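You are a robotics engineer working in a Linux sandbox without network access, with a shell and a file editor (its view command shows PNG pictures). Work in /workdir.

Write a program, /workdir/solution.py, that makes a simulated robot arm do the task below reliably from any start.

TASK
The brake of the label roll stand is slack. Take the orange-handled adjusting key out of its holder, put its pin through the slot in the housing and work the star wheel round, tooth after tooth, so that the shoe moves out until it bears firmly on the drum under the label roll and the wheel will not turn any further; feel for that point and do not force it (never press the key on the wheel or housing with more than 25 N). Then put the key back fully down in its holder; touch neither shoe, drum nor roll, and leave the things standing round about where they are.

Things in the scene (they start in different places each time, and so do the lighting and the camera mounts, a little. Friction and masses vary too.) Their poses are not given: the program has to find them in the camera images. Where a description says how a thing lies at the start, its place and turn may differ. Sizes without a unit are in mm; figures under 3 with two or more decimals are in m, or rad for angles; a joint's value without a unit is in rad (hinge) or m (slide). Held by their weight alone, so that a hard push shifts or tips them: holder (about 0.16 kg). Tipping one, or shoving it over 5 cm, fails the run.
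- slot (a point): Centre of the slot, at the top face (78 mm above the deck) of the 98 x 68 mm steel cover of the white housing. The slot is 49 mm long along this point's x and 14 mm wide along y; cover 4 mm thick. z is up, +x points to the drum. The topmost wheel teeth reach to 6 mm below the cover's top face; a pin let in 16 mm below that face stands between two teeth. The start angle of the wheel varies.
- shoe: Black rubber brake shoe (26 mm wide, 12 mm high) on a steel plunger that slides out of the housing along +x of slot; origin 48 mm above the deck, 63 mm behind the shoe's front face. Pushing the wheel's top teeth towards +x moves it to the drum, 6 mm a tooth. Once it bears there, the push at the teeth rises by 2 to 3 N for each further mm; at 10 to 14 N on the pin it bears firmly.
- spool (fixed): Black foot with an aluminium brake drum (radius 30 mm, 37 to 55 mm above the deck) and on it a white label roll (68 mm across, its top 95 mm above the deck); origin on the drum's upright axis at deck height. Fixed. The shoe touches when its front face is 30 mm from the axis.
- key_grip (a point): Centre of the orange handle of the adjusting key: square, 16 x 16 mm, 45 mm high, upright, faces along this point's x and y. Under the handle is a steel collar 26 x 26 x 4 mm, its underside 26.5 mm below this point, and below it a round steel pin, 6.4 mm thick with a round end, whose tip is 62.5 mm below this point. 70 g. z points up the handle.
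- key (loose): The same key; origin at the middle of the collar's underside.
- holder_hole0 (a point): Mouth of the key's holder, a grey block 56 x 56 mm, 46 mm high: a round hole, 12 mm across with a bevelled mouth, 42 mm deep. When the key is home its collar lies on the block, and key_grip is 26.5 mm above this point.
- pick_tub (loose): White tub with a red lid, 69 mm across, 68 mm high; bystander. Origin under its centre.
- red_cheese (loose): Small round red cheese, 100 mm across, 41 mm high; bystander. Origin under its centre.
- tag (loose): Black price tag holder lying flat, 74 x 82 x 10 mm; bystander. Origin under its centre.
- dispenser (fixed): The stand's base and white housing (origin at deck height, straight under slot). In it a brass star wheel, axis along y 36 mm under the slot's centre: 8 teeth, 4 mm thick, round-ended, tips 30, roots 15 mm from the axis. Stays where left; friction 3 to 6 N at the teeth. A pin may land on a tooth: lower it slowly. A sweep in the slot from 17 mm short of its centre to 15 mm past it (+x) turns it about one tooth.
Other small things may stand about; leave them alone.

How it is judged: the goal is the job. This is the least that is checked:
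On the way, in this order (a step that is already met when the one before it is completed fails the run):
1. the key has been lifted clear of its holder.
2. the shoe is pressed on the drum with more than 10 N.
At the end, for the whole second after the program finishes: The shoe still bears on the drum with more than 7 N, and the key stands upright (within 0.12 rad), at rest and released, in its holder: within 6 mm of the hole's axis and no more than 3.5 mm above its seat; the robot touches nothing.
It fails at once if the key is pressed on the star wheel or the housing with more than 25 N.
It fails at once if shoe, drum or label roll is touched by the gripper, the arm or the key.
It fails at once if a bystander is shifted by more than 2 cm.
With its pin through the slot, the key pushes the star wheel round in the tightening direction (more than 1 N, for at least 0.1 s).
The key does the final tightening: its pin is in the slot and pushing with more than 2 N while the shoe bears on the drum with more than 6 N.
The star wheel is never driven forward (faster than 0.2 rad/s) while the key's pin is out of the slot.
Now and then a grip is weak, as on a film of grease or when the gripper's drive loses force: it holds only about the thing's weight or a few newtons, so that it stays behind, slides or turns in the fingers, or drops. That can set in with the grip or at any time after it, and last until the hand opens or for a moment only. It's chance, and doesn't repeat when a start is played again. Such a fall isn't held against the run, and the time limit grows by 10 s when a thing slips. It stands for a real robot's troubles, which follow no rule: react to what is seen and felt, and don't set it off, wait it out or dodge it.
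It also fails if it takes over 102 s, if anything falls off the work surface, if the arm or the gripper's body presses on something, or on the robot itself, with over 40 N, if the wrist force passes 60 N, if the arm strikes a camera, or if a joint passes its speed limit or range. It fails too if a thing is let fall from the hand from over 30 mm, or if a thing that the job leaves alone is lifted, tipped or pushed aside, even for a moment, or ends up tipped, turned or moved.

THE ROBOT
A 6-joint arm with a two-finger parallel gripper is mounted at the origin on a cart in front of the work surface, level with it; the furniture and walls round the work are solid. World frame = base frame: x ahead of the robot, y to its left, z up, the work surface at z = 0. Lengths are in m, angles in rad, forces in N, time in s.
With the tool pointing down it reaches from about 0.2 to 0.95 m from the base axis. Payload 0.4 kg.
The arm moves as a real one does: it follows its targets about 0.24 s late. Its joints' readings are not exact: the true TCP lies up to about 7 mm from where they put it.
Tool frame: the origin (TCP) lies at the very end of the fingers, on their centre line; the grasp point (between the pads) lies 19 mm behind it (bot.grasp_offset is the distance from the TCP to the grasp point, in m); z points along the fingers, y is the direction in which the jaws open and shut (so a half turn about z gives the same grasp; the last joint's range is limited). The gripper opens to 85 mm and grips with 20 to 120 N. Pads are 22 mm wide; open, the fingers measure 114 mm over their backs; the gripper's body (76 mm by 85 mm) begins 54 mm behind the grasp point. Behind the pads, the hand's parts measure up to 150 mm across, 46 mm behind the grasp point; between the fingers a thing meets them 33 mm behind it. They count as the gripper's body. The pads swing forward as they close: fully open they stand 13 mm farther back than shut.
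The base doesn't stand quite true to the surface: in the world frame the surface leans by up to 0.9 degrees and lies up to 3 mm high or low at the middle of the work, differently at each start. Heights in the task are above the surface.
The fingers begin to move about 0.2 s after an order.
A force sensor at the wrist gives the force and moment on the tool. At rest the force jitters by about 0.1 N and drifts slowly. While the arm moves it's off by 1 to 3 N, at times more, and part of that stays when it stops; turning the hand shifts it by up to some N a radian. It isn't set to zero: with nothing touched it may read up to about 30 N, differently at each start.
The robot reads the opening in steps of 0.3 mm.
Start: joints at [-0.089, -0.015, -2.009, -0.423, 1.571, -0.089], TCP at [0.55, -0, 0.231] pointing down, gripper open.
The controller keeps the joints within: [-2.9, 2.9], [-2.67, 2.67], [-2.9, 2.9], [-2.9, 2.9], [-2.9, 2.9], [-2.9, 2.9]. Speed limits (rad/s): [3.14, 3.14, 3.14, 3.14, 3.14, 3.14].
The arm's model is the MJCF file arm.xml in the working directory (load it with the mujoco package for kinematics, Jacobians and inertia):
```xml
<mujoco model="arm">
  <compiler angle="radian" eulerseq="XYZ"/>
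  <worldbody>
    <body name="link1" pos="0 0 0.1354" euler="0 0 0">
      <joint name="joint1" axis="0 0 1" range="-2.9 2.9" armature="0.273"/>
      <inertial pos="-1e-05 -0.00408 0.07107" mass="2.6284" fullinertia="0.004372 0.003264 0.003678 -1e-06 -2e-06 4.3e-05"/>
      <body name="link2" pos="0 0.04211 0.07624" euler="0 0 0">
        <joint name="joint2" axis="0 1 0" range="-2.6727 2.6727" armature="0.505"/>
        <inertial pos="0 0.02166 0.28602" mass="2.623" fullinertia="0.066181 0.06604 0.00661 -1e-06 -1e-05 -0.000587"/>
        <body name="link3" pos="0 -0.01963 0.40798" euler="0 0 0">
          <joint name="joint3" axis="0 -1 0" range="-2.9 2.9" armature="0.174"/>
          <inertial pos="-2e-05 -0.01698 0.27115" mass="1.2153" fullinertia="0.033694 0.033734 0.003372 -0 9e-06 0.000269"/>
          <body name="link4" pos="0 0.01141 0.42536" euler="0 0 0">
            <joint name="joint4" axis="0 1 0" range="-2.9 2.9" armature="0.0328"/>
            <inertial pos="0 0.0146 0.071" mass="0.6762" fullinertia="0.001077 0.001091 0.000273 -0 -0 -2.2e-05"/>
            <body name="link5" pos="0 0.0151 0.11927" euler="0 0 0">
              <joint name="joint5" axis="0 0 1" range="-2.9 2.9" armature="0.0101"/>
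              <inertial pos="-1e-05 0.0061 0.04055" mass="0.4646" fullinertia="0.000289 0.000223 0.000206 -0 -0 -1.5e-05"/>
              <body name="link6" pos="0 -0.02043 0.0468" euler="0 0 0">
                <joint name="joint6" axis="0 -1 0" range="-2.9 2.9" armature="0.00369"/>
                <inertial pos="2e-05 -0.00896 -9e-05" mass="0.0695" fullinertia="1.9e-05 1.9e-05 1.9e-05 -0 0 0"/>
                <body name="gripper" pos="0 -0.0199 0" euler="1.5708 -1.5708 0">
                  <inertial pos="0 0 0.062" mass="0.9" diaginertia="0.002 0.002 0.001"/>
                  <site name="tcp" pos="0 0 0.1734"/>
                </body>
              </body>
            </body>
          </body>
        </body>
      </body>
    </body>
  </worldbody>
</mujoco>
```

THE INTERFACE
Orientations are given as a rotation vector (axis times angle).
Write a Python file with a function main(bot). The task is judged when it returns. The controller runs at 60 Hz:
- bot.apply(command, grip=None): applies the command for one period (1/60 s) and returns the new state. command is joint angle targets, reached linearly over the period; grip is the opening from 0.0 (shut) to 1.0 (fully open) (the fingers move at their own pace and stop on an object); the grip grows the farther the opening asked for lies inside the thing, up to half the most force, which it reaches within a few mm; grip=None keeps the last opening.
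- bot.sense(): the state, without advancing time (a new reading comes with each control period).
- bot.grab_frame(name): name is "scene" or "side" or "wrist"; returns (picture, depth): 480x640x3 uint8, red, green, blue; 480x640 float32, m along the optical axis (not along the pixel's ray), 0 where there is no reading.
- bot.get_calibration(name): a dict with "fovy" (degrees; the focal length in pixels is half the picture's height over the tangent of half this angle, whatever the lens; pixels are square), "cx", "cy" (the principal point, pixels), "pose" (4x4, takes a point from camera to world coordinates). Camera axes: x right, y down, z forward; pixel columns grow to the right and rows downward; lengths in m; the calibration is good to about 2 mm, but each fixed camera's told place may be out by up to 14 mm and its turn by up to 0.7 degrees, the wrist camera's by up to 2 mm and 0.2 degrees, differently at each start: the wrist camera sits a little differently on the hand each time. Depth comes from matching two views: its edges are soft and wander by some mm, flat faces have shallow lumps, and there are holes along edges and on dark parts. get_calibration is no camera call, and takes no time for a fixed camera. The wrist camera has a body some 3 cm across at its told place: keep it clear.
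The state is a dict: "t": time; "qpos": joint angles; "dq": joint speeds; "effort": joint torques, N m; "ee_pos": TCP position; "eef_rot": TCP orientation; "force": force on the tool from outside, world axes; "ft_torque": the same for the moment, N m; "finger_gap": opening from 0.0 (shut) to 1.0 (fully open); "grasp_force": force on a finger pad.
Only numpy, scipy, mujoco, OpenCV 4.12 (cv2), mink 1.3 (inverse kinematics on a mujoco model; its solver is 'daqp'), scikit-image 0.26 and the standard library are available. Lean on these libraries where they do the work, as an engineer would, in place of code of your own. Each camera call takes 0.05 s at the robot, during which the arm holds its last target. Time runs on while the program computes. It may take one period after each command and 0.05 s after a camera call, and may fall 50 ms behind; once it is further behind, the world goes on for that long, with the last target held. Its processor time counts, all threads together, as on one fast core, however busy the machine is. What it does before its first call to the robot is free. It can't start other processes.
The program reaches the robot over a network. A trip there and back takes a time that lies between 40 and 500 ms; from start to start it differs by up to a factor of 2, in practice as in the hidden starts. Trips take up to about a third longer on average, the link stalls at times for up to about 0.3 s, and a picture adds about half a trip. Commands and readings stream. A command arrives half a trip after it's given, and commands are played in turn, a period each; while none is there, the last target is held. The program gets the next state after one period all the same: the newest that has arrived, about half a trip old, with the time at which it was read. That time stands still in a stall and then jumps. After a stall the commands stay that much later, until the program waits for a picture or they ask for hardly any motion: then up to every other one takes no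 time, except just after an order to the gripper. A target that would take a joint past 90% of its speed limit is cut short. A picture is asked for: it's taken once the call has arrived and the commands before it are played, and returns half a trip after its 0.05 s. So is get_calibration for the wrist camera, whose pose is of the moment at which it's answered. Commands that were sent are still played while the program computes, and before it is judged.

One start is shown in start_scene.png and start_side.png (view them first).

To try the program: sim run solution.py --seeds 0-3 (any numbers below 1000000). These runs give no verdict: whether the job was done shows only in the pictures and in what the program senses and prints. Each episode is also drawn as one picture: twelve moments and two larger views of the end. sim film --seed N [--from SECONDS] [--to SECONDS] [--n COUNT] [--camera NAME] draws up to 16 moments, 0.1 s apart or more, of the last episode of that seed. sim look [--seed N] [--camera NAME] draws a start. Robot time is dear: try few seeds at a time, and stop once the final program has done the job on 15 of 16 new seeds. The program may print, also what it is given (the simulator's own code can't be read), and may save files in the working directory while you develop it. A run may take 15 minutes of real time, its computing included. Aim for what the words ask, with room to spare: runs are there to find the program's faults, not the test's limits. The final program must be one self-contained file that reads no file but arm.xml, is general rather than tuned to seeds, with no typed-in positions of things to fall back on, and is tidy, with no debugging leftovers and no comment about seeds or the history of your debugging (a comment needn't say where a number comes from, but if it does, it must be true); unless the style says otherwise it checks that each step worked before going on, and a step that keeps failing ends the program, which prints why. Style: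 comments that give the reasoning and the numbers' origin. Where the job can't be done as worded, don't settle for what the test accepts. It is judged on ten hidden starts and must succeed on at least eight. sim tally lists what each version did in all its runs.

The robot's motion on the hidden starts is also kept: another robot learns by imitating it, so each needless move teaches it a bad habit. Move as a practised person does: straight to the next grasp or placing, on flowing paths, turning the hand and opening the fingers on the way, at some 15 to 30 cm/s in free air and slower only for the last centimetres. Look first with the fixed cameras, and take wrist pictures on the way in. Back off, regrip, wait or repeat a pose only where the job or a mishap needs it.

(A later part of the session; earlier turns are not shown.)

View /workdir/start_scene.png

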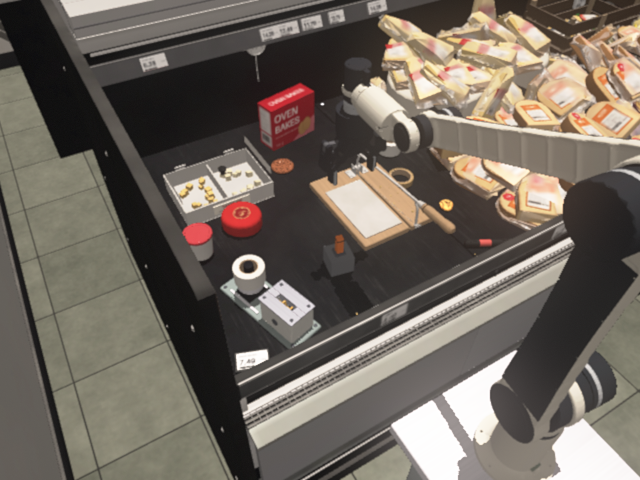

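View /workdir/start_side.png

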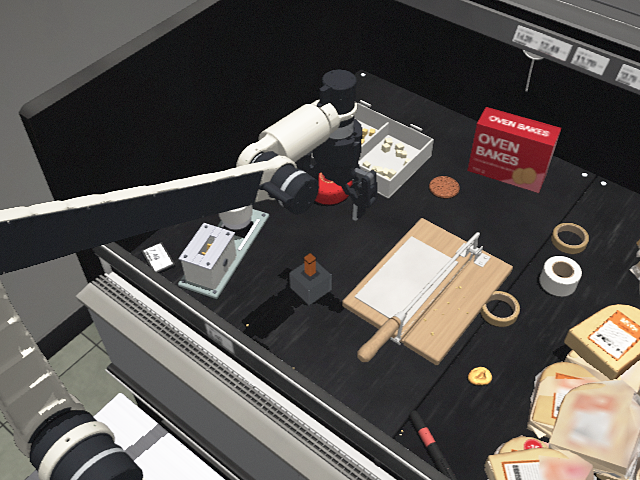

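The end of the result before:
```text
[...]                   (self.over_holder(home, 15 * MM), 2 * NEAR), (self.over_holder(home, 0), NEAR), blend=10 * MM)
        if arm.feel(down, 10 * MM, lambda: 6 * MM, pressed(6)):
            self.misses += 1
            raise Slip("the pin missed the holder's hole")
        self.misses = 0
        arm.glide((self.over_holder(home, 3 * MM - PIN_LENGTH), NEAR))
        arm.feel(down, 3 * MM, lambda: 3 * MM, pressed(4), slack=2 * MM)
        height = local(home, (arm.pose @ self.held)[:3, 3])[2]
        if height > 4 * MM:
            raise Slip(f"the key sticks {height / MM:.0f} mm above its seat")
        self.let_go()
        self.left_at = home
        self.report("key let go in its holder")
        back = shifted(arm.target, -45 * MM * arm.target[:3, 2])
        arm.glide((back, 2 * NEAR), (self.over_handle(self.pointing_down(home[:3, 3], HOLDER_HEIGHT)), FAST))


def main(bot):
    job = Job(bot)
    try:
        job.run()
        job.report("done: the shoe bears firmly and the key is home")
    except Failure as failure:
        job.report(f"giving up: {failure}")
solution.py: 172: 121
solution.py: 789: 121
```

```bash
cd /workdir && sed -n 1,640p solution.py
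```

```bash
cd /workdir && sed -n 640,1300p solution.py
```

```text
"""Tighten the brake of the label roll stand with its adjusting key.

1. Find key and housing with the fixed cameras, then measure each from close by
   with the wrist camera. Key and slot are measured by the same camera on the same
   hand, so the errors of the joint readings and of the camera mount largely cancel.
2. Hold the key with the jaws closing along the slot: the push on the pin then
   bears squarely on the pads and does not depend on their friction.
3. Lower the pin between two teeth, sweep, arch back, until the push shows that the
   shoe bears firmly. Readings are up to a second behind the commands, so near
   contact a command never leads the last *measured* position by more than the
   force limit can afford.
4. Put the key back and check that it is home.

A key that slips is stood in its holder and gripped afresh; one that drops is
looked for and picked up. Lengths are in m. "Given" marks figures from the task.
"""
from itertools import product

import cv2
import mink
import mujoco
import numpy as np
from scipy import ndimage, optimize
from scipy.spatial import cKDTree
from scipy.spatial.transform import Rotation

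cv2.setNumThreads(1)
MM = 1e-3
DT = 1 / 60
UP = np.array([0.0, 0.0, 1.0])

# The key, in its own frame (origin under the collar, z up the handle). All given.
HANDLE_HALF = np.array([8, 8, 22.5]) * MM
HANDLE_MID = 26.5 * MM
COLLAR_TOP = 4 * MM
PIN_LENGTH = 36 * MM
PIN_RADIUS = 3.2 * MM
# Holder and stand. All given.
HOLDER_SIZE, HOLDER_HEIGHT = np.array([56, 56]) * MM, 46 * MM
COVER_SIZE, COVER_HEIGHT = np.array([98, 68]) * MM, 78 * MM
SLOT_SIZE = np.array([49, 14]) * MM
ROLL_HEIGHT = 95 * MM
AXLE_DEPTH, TOOTH_PITCH = 36 * MM, np.pi / 4
TIP_RADIUS, ROOT_RADIUS, TOOTH_HALF = 30 * MM, 15 * MM, 2 * MM
SHOE_TOP, SHOE_PER_TOOTH, DRUM_RADIUS, ROLL_RADIUS = 54 * MM, 6 * MM, 30 * MM, 34 * MM
# Measured in wrist pictures of the stand; the places are in the slot's frame.
SCREW_AT, SCREW_RADIUS = (40.3 * MM, 24 * MM), 3.4 * MM
WHEEL_WIDTH, SHOE_THICKNESS = 10 * MM, 6.5 * MM
ROLL_AT = 115 * MM      # give or take 3 mm


class Failure(Exception):
    """A step that cannot be made to work: ends the program."""


class Slip(Exception):
    """The key is no longer held as it was gripped."""


# ---------------------------------------------------------------- geometry

def make_pose(rotation, position):
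    pose = np.eye(4)
    pose[:3, :3], pose[:3, 3] = rotation, position
    return pose


def place(pose, points):
    """Points of the pose's frame, in the frame that the pose is given in."""
    return np.asarray(points) @ pose[:3, :3].T + pose[:3, 3]


def local(pose, points):
    """The inverse of place()."""
    return (np.asarray(points) - pose[:3, 3]) @ pose[:3, :3]


def shifted(pose, offset):
    return make_pose(pose[:3, :3], pose[:3, 3] + offset)


def turn(axis, angle):
    return make_pose(Rotation.from_euler(axis, angle).as_matrix(), np.zeros(3))


def rotation_between(a, b):
    """Rotation vector, in the outer frame, that takes pose a to pose b."""
    return Rotation.from_matrix(b[:3, :3] @ a[:3, :3].T).as_rotvec()


def angle_between(a, b):
    return np.linalg.norm(rotation_between(a, b))


def heading(pose):
    return np.arctan2(pose[1, 0], pose[0, 0])


def lean(axis):
    return np.arccos(np.clip(axis[2], -1, 1))


class Level:
    """A nearly level plane z = a x + b y + c, fitted to the points that lie on it."""

    def __init__(self, points, bands):
        self.abc = np.array([0, 0, np.median(points[:, 2])])
        for band in bands:      # ever narrower, which sheds the things that stand on it
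            near = points[abs(self.height(points)) < band]
            rows = np.c_[near[:, :2], np.ones(len(near))]
            self.abc = np.linalg.lstsq(rows, near[:, 2], rcond=None)[0]

    def height(self, points):
        return points[..., 2] - points[..., :2] @ self.abc[:2] - self.abc[2]

    def frame(self, xy, height, yaw):
        """A frame `height` above the plane with its z axis square to it."""
        tilt = Rotation.align_vectors([np.r_[-self.abc[:2], 1]], [UP])[0]
        rotation = (tilt * Rotation.from_euler("z", yaw)).as_matrix()
        return make_pose(rotation, np.r_[xy[:2], self.abc @ np.r_[xy[:2], 1] + height])


# ---------------------------------------------------------------- seeing

class View:
    """One colour and depth picture together with the camera's pose."""

    def __init__(self, frame, calibration, pose):
        self.rgb, self.depth = frame
        self.hsv = cv2.cvtColor(self.rgb, cv2.COLOR_RGB2HSV)
        self.pose, self.eye = pose, pose[:3, 3]
        self.focal = self.depth.shape[0] / 2 / np.tan(np.radians(calibration["fovy"]) / 2)
        self.centre = np.array([calibration["cx"], calibration["cy"]])
        self.grid = np.zeros(self.depth.shape, bool)        # enough pixels for large things
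        self.grid[::4, ::4] = True
        # The deck is the dark surface near z = 0 (a fixed camera's errors shift it by 2 cm).
        dark = self.points(self.grid & (self.hsv[..., 2] < 90))
        dark = dark[(abs(dark[:, 2]) < 35 * MM) & (np.hypot(dark[:, 0], dark[:, 1]) < 0.95)]
        if len(dark) < 100:
            raise Failure("the deck is not in view")
        self.deck = Level(dark, np.array([12, 7, 4, 2.5]) * MM)

    def rays(self, pixels):
        xy = (np.asarray(pixels, float) - self.centre) / self.focal
        return np.concatenate([xy, np.ones_like(xy[..., :1])], -1) @ self.pose[:3, :3].T

    def points(self, mask):
        v, u = np.nonzero(mask & (self.depth > 0))
        return self.eye + self.rays(np.c_[u, v]) * self.depth[v, u, None]

    def project(self, points):
        p = local(self.pose, points)
        return p[..., :2] / p[..., 2:] * self.focal + self.centre

    def at_height(self, pixels, height):
        """Where pixels' rays pass a known height: for small things surer than their depth."""
        rays = self.rays(pixels)
        normal = np.r_[-self.deck.abc[:2], 1]
        return self.eye + rays * ((height - self.deck.height(self.eye)) / (rays @ normal))[..., None]

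    def behind(self, points):
        """The pixels at which points would show, and what the depth picture has there."""
        pixels = self.project(points)
        depth = ndimage.map_coordinates(self.depth, [pixels[..., 1], pixels[..., 0]], order=0)
        seen = self.eye + self.rays(pixels) * depth[..., None]
        seen[depth == 0] = np.nan
        return pixels, seen

    def orange(self):
        """The handle shows hue 10 to 12 and saturation near 190; wood is paler, brass yellower.
        Where it is exposed so brightly that its red flattens off, it turns yellowish too."""
        mask = cv2.inRange(self.hsv, (6, 140, 62), (14, 255, 255)) | cv2.inRange(self.hsv, (6, 140, 210), (25, 255, 255))
        return cv2.morphologyEx(mask, cv2.MORPH_OPEN, np.ones((3, 3))) > 0      # without its glow's specks

    def orange_blobs(self, mask=True):
        """Orange patches of about the handle's size, as (mask, centre in space)."""
        orange = self.orange() & mask
        depths = self.depth[orange & (self.depth > 0)]
        if len(depths) < 10:
            return
        # Closing bridges the dark line, about 2 mm wide, round the handle's top.
        bridge = int(np.clip(3 * MM * self.focal / np.percentile(depths, 20), 5, 13)) | 1
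        closed = cv2.morphologyEx(np.uint8(orange), cv2.MORPH_CLOSE, np.ones((bridge, bridge)))
        count, labels, stats, _ = cv2.connectedComponentsWithStats(closed)
        for i in np.flatnonzero(stats[1:count, cv2.CC_STAT_AREA] >= 25) + 1:
            blob = labels == i
            points = self.points(blob)
            if len(points) < 10:
                continue
            centre = np.median(points, axis=0)
            area = blob.sum() * (local(self.pose, centre)[2] / self.focal) ** 2
            if 120 * MM**2 < area < 1400 * MM**2:       # 256 end on, about 1050 at most
                yield blob, centre


def spot_key(view):
    """Rough place of the key in its holder, from a fixed camera; None if not seen.

    Cheese labels are as orange, but only the key stands on a grey block on the bare deck.
    """
    around = np.exp(1j * np.linspace(0, 2 * np.pi, 24, endpoint=False))[:, None].view(float)
    best, best_score = None, 0.3
    for blob, centre in view.orange_blobs():
        if abs(view.deck.height(centre) - HOLDER_HEIGHT - HANDLE_MID) > 25 * MM:
            continue
        middle = view.at_height(np.argwhere(blob).mean(0)[::-1], HOLDER_HEIGHT + HANDLE_MID)
        mouth = view.deck.frame(middle, HOLDER_HEIGHT, 0)
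        pixels, seen = view.behind(place(mouth, np.c_[21 * MM * around, np.zeros(24)]))
        saturation = ndimage.map_coordinates(view.hsv[..., 1], pixels.T[::-1], order=0)
        on_block = (saturation < 60) & (abs(view.deck.height(seen) - HOLDER_HEIGHT) < 16 * MM)
        _, seen = view.behind(place(mouth, np.c_[65 * MM * around, np.zeros(24)]))
        score = on_block.mean() * (view.deck.height(seen) < 30 * MM).mean()
        if score > best_score:
            best, best_score = middle, score
    return best


def spot_cover(view):
    """Rough frame of the slot from a fixed camera: a pale rectangle of the cover's size
    at the cover's height. None if not seen."""
    pale = (view.hsv[..., 1] < 70) & (view.hsv[..., 2] > 70) & (view.depth > 0)
    heights = np.zeros(pale.shape)
    heights[pale] = view.deck.height(view.points(pale))
    level = (abs(heights - COVER_HEIGHT) < 9 * MM).astype(np.uint8)     # depth lumps: some mm
    level = cv2.morphologyEx(level, cv2.MORPH_OPEN, np.ones((3, 3)))
    best, best_misfit = None, 28 * MM
    for contour in cv2.findContours(level, cv2.RETR_EXTERNAL, cv2.CHAIN_APPROX_SIMPLE)[0]:
        if cv2.contourArea(contour) < 200:
            continue
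        outline = view.at_height(contour[:, 0], COVER_HEIGHT)[:, :2].astype(np.float32)
        centre, size, degrees = cv2.minAreaRect(outline)
        misfit = abs(np.sort(size)[::-1] - COVER_SIZE).sum()
        if misfit > best_misfit:
            continue
        # A cover is alone at its height; a cheese of the same size lies in a heap.
        slot = view.deck.frame(centre, COVER_HEIGHT, np.radians(degrees - 90 * (size[0] < size[1])))
        _, seen = view.behind(place(slot, [(x * MM, y * MM, 0) for x in range(-40, 41, 10) for y in (-60, 60)]))
        if (view.deck.height(seen) < 45 * MM).mean() > 0.5:
            best, best_misfit = slot, misfit
    return best


def facing_roll(slot, views):
    """The slot's frame with +x towards that end beyond which the label roll stands."""
    tall = []
    for view in views:
        points = view.points(view.grid & (view.hsv[..., 1] < 70) & (view.hsv[..., 2] > 110))
        tall.append(points[abs(view.deck.height(points) - ROLL_HEIGHT + 10 * MM) < 20 * MM])
    points = local(slot, np.vstack(tall))
    ahead, behind = ((np.hypot(points[:, 0] - x, points[:, 1]) < 45 * MM).sum() for x in (ROLL_AT, -ROLL_AT))
    if max(ahead, behind) < 8:
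        raise Failure("no label roll is seen beside the housing")
    return slot if ahead > behind else slot @ turn("z", np.pi)


def fit_handle(view, blob, guesses, trust):
    """The key's pose from its handle's outline and depth: (pose, misfit in m).

    The outline of a convex body is compared by its extent in 24 directions. `trust`
    holds, for each of the key's axes, the turn away from the guess (rad) that costs as
    much as a misfit of 1 mm at one point.
    """
    rounding = 2.4 * MM         # of the handle's edges: with it, upright keys measure upright
    core = HANDLE_HALF - rounding
    corners = np.array(list(product((-1, 1), repeat=3))) * core
    directions = np.exp(1j * np.linspace(0, 2 * np.pi, 24, endpoint=False))[:, None].view(float)
    extent = (cv2.convexHull(cv2.findNonZero(blob.astype(np.uint8)))[:, 0] @ directions.T).max(0)
    points = view.points(cv2.erode(blob.astype(np.uint8), np.ones((7, 7))) > 0)     # edges are soft
    if len(points) < 20:
        return None, np.inf
    points = points[::max(1, len(points) // 150)]
    seen = points.mean(0)
    pixel = local(view.pose, seen)[2] / view.focal
    middle = seen + 8 * MM * (seen - view.eye) / np.linalg.norm(seen - view.eye)

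    def handle(x, guess):
        return make_pose(guess[:3, :3] @ Rotation.from_rotvec(x[3:]).as_matrix(), middle + x[:3] * 0.03)

    def residuals(x, guess):
        pose = handle(x, guess)
        beyond = abs(local(pose, points)) - core
        surface = np.linalg.norm(np.maximum(beyond, 0), axis=1) + np.minimum(beyond.max(1), 0) - rounding
        outline = ((view.project(place(pose, corners)) @ directions.T).max(0) - extent) * pixel + rounding
        # Neighbouring depth errors go together, so the many points count for less each.
        return np.r_[outline / MM, 0.4 * surface / MM, x[3:] / trust]

    fit, guess = min(((optimize.least_squares(residuals, np.zeros(6), args=(g,), loss="soft_l1",
                                              f_scale=0.4, max_nfev=15, ftol=1e-3), g) for g in guesses),
                     key=lambda pair: pair[0].cost)
    pose = handle(fit.x, guess)
    return shifted(pose, -HANDLE_MID * pose[:3, 2]), np.sqrt(np.mean(fit.fun[:24] ** 2)) * MM


def see_standing_key(view, near):
    """Pose of the key standing upright within 4 cm of a point; None if it is not there."""
    for blob, centre in view.orange_blobs():
        if np.linalg.norm((centre - near)[:2]) < 40 * MM:
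            guesses = [view.deck.frame(near, 0, yaw) for yaw in np.radians([-30, 0, 30])]
            key, misfit = fit_handle(view, blob, guesses, np.array([0.01, 0.01, 10]))
            if misfit < 0.9 * MM:
                return key
    return None


def see_loose_key(view, blob):
    """Pose of a key that may lie or lean any way; None if the blob is not the key."""
    points = view.points(blob)
    axis = np.linalg.svd(points - points.mean(0), full_matrices=False)[2][0]
    guesses = [make_pose(Rotation.align_vectors([a, UP + 0.01], [UP, (1, 0, 0)], [np.inf, 1])[0].as_matrix(),
                         np.zeros(3)) @ turn("z", roll) for a in (axis, UP) for roll in (0, np.pi / 4)]
    key, misfit = fit_handle(view, blob, guesses, np.full(3, 10))
    if misfit > 1.2 * MM:
        return None
    other = key @ make_pose(turn("x", np.pi)[:3, :3], 2 * HANDLE_MID * UP)
    if abs(key[2, 2]) > 0.5:        # it cannot stand on its head
        return key if key[2, 2] > 0 else other
    # The handle is alike at both ends; the collar and the pin show which end is which.
    steel = [(x * MM, y * MM, 2 * MM) for x in (-11, 0, 11) for y in (-11, 0, 11)]
    steel += [(0, 0, -z * MM) for z in range(6, 34, 3)]

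    def seen_through(pose):
        expected = place(pose, steel)
        return np.nanmean(np.clip((expected - view.behind(expected)[1])[:, 2], -4 * MM, 8 * MM))

    return min((key, other), key=seen_through)


def rectangle(size):
    """Points along a rectangle's sides, each with its normal: rows (x, y, nx, ny)."""
< truncated lines 330-371 >
..._sight, whole, *start = max(matches)
    if in_sight < 0.3 * whole or score < 0.65 * in_sight:
        return None

    # In the logarithm an edge is as strong in the shade as in the light.
    shade = cv2.GaussianBlur(np.log(view.rgb.astype(np.float32) + 20), (0, 0), 0.8)
    on_edge, across = np.c_[edges[:, :2], 0 * edges[:, 0]], np.c_[edges[:, 2:], 0 * edges[:, 0]]

    def frame(p):       # mm, mm, and mm at 40 mm from the centre
        return guess @ make_pose(turn("z", p[2] / 40)[:3, :3], (p[0] * MM, p[1] * MM, 0))

    def contrast(p, width):
        pixels = view.project(place(frame(p), [on_edge + width * across, on_edge - width * across]))
        sides = cv2.remap(shade, pixels.astype(np.float32), None, cv2.INTER_LINEAR)
        return -np.tanh(abs(sides[0] - sides[1]).mean(-1) / 0.25).mean()

    p = np.array(start) * (1, 1, 40)
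    for width in (1.2 * MM, 0.5 * MM):
        p = optimize.minimize(contrast, p, args=(width,), method="Nelder-Mead", options={
            "initial_simplex": p + np.vstack([np.zeros(3), 0.7 * np.eye(3)]), "xatol": 0.05, "fatol": 1}).x
    return frame(p)


def see_holder(view, near):
    """Frame of the holder's mouth, or None."""
    return see_face(view, view.deck.frame(near, HOLDER_HEIGHT, 0), HOLDER_SIZE, HOLDER_EDGES, swing=np.pi / 4)


def shows_seated_handle(view, mouth):
    """Whether the orange near the holder, even if only a part shows, is where a seated key has it."""
    axis = view.project(place(mouth, np.linspace(COLLAR_TOP + 8 * MM, 2 * HANDLE_HALF[2] - 4 * MM, 20)[:, None] * UP))
    pixel = local(view.pose, place(mouth, HANDLE_MID * UP))[2] / view.focal
    distance = cKDTree(axis).query(np.argwhere(view.orange())[:, ::-1])[0] * pixel
    inside = (distance < 16 * MM).sum()     # half the handle's diagonal, and the pin's play in the hole
    return inside * pixel**2 > 30 * MM**2 and inside > 0.9 * (distance < 40 * MM).sum()


def see_wheel(view, slot):
    """Angle of a tooth from the upright (towards +x), modulo the pitch; None if unclear.

    The brass seen through the slot is compared with the wheel's outline at each angle.
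    """
    x, y = np.meshgrid(np.arange(-23, 23.1, 0.7) * MM, np.arange(-6, 6.1, 0.7) * MM)
    mouth = np.c_[x.ravel(), y.ravel(), np.zeros(x.size)]
    pixels, seen = view.behind(place(slot, mouth))
    unhidden = ~(local(slot, seen)[:, 2] > 5 * MM)
    yellow = cv2.inRange(view.hsv, (14, 90, 35), (35, 255, 255))
    brass = ndimage.map_coordinates(yellow, pixels.T[::-1], order=0)[unhidden] > 0
    # Follow each ray through the slab that the wheel turns in.
    mouth = mouth[unhidden]
    rays = mouth - local(slot, view.eye)
    along = (np.linspace(-0.5, 0.5, 9)[:, None] * WHEEL_WIDTH - mouth[:, 1]) / rays[:, 1]
    px, pz = mouth[:, 0] + along * rays[:, 0], along * rays[:, 2] + AXLE_DEPTH
    radius, bearing = np.float32(np.hypot(px, pz)), np.float32(np.arctan2(px, pz))
    half_angle = np.where(radius < ROOT_RADIUS, np.pi, (radius < TIP_RADIUS) * TOOTH_HALF / radius)
    angles = np.linspace(0, TOOTH_PITCH, 30, endpoint=False)
    overlap = []
    for angle in angles:
        off_tooth = abs((bearing - np.float32(angle - TOOTH_PITCH / 2)) % TOOTH_PITCH - TOOTH_PITCH / 2)
        outline = (off_tooth < half_angle).any(0)
        overlap.append((outline & brass).sum() / max(1, (outline | brass).sum()))
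    return angles[np.argmax(overlap)] if max(overlap) > max(0.4, min(overlap) + 0.08) else None


def see_brake_gap(view, slot):
    """The gap between shoe and drum, good to about 1 mm; None if they are not both seen."""
    points = local(slot, view.points(view.grid))
    ring = points[(abs(points[:, 2] - ROLL_HEIGHT + COVER_HEIGHT) < 2 * MM)
                  & (np.hypot(points[:, 0] - ROLL_AT, points[:, 1]) < 1.6 * ROLL_RADIUS)]
    if len(ring) < 100:
        return None
    drum = ring[:, 0].min() + ROLL_RADIUS - DRUM_RADIUS     # the roll stands out over the drum
    # Follow the plunger's top from the housing on: the shoe is the black band at its end.
    x, y = np.meshgrid(np.arange(COVER_SIZE[0] / 2, drum + 2 * MM, 0.25 * MM), np.arange(-8, 9) * MM)
    pixels = view.project(place(slot, np.dstack([x, y, 0 * x + SHOE_TOP - COVER_HEIGHT])))
    value = np.median(cv2.remap(view.hsv[..., 2], pixels.astype(np.float32), None, cv2.INTER_LINEAR), axis=0)
    value = ndimage.maximum_filter1d(value, 7, origin=-3)       # thin dark lines are not the shoe
    return drum - x[0, np.argmax(value < 1.35 * value.min() + 6)] - SHOE_THICKNESS


# ---------------------------------------------------------------- moving

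FAST, NEAR = 0.28, 0.08         # m/s in free air, and for the last centimetres
ACCELERATION = 0.7
TURN_LENGTH = 0.18              # a radian counts as this much way: 1.6 rad/s, half the joints' limit
LAG = 0.24                      # s by which the arm follows its targets; given
FULL_GAP = 85 * MM              # given
OPEN_GAP = 36 * MM              # 10 mm on each side of the handle; wider only makes the hand bulkier

# Balls (x, y, z, radius) round the half-open hand, after its given sizes: fingertips,
# fingers, knuckles and body, and the wrist camera with its bracket.
HAND_BALLS = MM * np.array(
    [(x, s * y, z, r) for s in (-1, 1) for x, y, z, r in [
        (-5, 22, -12, 6), (5, 22, -12, 6), (0, 26, -28, 12), (0, 36, -45, 17), (0, 48, -65, 21),
        (0, 42, -90, 22), (-14, 18, -97, 26), (14, 18, -97, 26)]]
    + [(0, 0, -125, 44), (0, 0, -165, 44), (45, 0, -148, 20), (73, -10, -148, 24)])


class Arm:
    """Streams tool poses to the robot and keeps its newest readings."""

    def __init__(self, bot):
        self.bot = bot
        self.model = mujoco.MjModel.from_xml_path("arm.xml")
        self.joints = mink.Configuration(self.model)        # as last commanded
        self.trial = mink.Configuration(self.model)         # for poses that are only tried out
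        self.task = mink.FrameTask("tcp", "site", position_cost=1, orientation_cost=0.3)
        self.limits = [mink.ConfigurationLimit(self.model)]
        self.forces = []
        self.gap_order = FULL_GAP
        self.watch = None           # called with each new reading while the key is carried
        self.note(bot.sense())
        self.joints.update(self.state["qpos"])
        self.target = self.pose
        self.seen_from = self.pose      # the tool's pose at the last wrist picture
        self.lens = self.mount = self.delay = None

    def calibrate(self):
        """Ask once, at rest, how the wrist camera sits on the hand, and time the link by it."""
        asked = self.bot.sense()["t"]
        self.lens = self.bot.get_calibration("wrist")
        self.note(self.bot.sense())
        self.mount = np.linalg.inv(self.pose) @ self.lens["pose"]
        self.delay = self.state["t"] - asked + LAG      # from a command to its reading

    def note(self, state):
        self.state = state
        self.pose = make_pose(Rotation.from_rotvec(state["eef_rot"]).as_matrix(), state["ee_pos"])
        self.gap = state["finger_gap"] * FULL_GAP
        self.forces.append(np.array(state["force"]))

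    def force(self, count=4):
        return np.mean(self.forces[-count:], axis=0)

    def solve(self, joints, pose, iterations):
        self.task.set_target(mink.SE3.from_matrix(pose))
        for _ in range(iterations):
            joints.integrate_inplace(mink.solve_ik(joints, [self.task], 1, "daqp", 1e-7, limits=self.limits), 1)

    def step(self, pose=None):
        """One control period, at a new target or the last one."""
        if pose is not None:
            self.solve(self.joints, pose, 2)
            self.target = pose
        self.note(self.bot.apply(self.joints.q, self.gap_order / FULL_GAP))
        if self.watch:
            self.watch()

    def wait(self, seconds, until=lambda: False):
        for _ in range(round(seconds / DT)):
            if until():
                return True
            self.step()
        return until()

    def arrived(self, within):
        return np.linalg.norm(self.pose[:3, 3] - self.target[:3, 3]) < within

    def glide(self, *legs, blend=30 * MM):
        """One flowing move along legs (pose, top speed), its corners rounded over `blend`."""
        start = self.target
        knots = np.array([np.r_[p[:3, 3], TURN_LENGTH * rotation_between(start, p)]
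                          for p in [start] + [pose for pose, _ in legs]])
        ends = np.r_[0, np.cumsum(np.linalg.norm(np.diff(knots, axis=0), axis=1) + 1e-9)]
        if ends[-1] < 1 * MM:
            return self.step(legs[-1][0])
        way = np.linspace(0, ends[-1], 400)
        path = np.column_stack([np.interp(way, ends, column) for column in knots.T])
        half = min(int(blend / way[1]), 150) + 1
        path = np.pad(path, ((half, half), (0, 0)), "reflect", reflect_type="odd")     # keeps the ends
        path = ndimage.uniform_filter1d(path, 2 * half + 1, axis=0)[half:-half]
        top = np.array([speed for _, speed in legs])[np.searchsorted(ends[1:-1], way)]
        top[[0, -1]] = 0
        way = np.r_[0, np.cumsum(np.linalg.norm(np.diff(path, axis=0), axis=1))]
        speed = np.sqrt((top**2 + 2 * ACCELERATION * abs(way[:, None] - way)).min(1))
        times = np.r_[0, np.cumsum(2 * np.diff(way) / (speed[1:] + speed[:-1] + 1e-9))]
        ticks = np.arange(1, times[-1] / DT + 1) * DT
        for row in np.column_stack([np.interp(ticks, times, column) for column in path.T]):
            self.step(make_pose(Rotation.from_rotvec(row[3:] / TURN_LENGTH).as_matrix() @ start[:3, :3], row[:3]))

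    def feel(self, direction, distance, lead, stop, slack=np.inf):
        """Straight on until stop() holds (True), or else until the end is commanded and
        the arm is within `slack` of it (False).

        The command stays at most lead() ahead of the measured position. That bounds the
        force on anything met, however late the readings come or the link stalls. The speed
        is the one that this lead can sustain, so that the motion is even.
        """
        crawl = 0.8 * MM    # per second: lets the force build up even if the lead is too short
        start, sent = self.target, 0.0
        for _ in range(round((distance / crawl + 2) / DT)):
            reached = (self.pose[:3, 3] - start[:3, 3]) @ direction
            if stop():
                return True
            if sent >= distance and reached > distance - slack:
                break
            room = max(reached, 0) + lead() - sent
            sent = min(distance, sent + np.clip(room, crawl * DT, 0.9 * lead() / self.delay * DT))
            self.step(shifted(start, sent * direction))
        return False

    def look(self, settle=True):
        """A wrist picture from the pose last commanded."""
        self.wait(0.4 * settle)     # the arm is then within about 1 mm of its target
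        frame = self.bot.grab_frame("wrist")
        self.note(self.bot.sense())
        # The reading is newer than the picture by its 0.05 s and part of the trip.
        self.trial.update(self.state["qpos"] - 0.12 * self.state["dq"])
        self.seen_from = self.trial.get_transform_frame_to_world("tcp", "site").as_matrix()
        return View(frame, self.lens, self.seen_from @ self.mount)

    def look_fixed(self):
        lenses = {name: self.bot.get_calibration(name) for name in ("scene", "side")}
        return [View(self.bot.grab_frame(name), lens, lens["pose"]) for name, lens in lenses.items()]

    def balls(self, joints):
        """Centres and radii of balls round the hand and, generously, round the links."""
        tool = joints.get_transform_frame_to_world("tcp", "site").as_matrix()
        chain = joints.data.xpos[2:]
        links = np.vstack([np.linspace(a, b, int(np.linalg.norm(b - a) / 0.04) + 2) for a, b in zip(chain, chain[1:])])
        return np.vstack([place(tool, HAND_BALLS[:, :3]), links]), np.r_[HAND_BALLS[:, 3], np.full(len(links), 60 * MM)]

    def try_out(self, poses):
        """The balls at each of these poses, reached in turn; None if the joints cannot get there."""
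        self.trial.update(self.joints.q)
        balls, last = [], self.target
        for pose in poses:
            spin = rotation_between(last, pose)
            for share in np.linspace(0, 1, int(np.linalg.norm(spin) / 0.4) + 2)[1:]:
                self.solve(self.trial, make_pose(Rotation.from_rotvec(share * spin).as_matrix() @ last[:3, :3],
                                                 last[:3, 3] + share * (pose - last)[:3, 3]), 3)
                q = self.trial.q
                if np.any(abs(q) > self.model.jnt_range[:, 1] - 0.1) or abs(np.sin(q[4])) < 0.3:
                    return None     # at a joint's limit, or near the wrist's singularity
            balls.append(self.balls(self.trial))
            last = pose
        return [np.concatenate(part) for part in zip(*balls)]


# ---------------------------------------------------------------- the job

# The key in the tool's frame when gripped from above: fingertips 4 mm over the collar,
# so that nearly all of the pads' length bears and the collar stops an upward slide.
UPRIGHT_HOLD = make_pose(np.diag([1, -1, -1]), (0, 0, COLLAR_TOP + 4 * MM))
STEEPEST_PITCH = np.radians(83)     # beyond this the hand would meet the deck on standing the key up
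PIN_TIP = np.array([0, 0, -PIN_LENGTH])
HOVER = 42 * MM         # pin above cover or holder: as far as the handle can slide in the pads
LOOK_HEIGHT = 45 * MM   # fingertips above the handle's top
WEAK_PADS = 35          # N; a sound grip reads about 59
PIN_DEPTH = 15 * MM     # given: 16; less 1, because the wrist sags up to 3 mm under the push
SWEEP_END = 15 * MM     # given
FIRM_PUSH = 12.5        # N; given: the shoe bears firmly at 10 to 14
PUSH_CAP = 13           # N at which the push would level off, if never stopped, with the shoe near the drum
JAM_CAP = 17            # the same before that, when only a mishap can block the pin; 25 is allowed
ARM_STIFFNESS = 5 / MM      # N/m along the slot; measured 3 to 5 N a mm, with the pose and the tooth's angle
WHEEL_STIFFNESS = 4 / MM    # once the shoe bears; given 2 to 3 N a mm, measured 4 late in a sweep
TURN_PER_SHOE = TOOTH_PITCH / SHOE_PER_TOOTH
GAP_ERROR = 1.5 * MM    # the gap seen and the travel then made were measured to agree within 1.2 mm
PROBE_LEAD = 4 * MM     # downwards the arm gives 4.4 N a mm (measured): 18 N at worst, of 25 allowed
ROOM = 8 * MM           # wanted between robot and obstacles: a few times the wrist camera's error
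TIGHT_FIT = -8 * MM     # least room for a leaning hand: the balls stand out by about this much
AIM_ASIDE = np.array([(4, 0, 0), (-4, 0, 0), (0, 4, 0), (0, -4, 0)]) * MM
MISHAPS = 6


def pitched_hold(pitch, past):
    """The key in the tool's frame with the hand pitched against the key's axis, and the
    fingertips `past` the handle's middle. A negative pitch has the camera at the handle's end."""
    return shifted(turn("y", pitch) @ make_pose(UPRIGHT_HOLD[:3, :3], (HANDLE_MID + 2 * MM) * UP), -past * UP)
```

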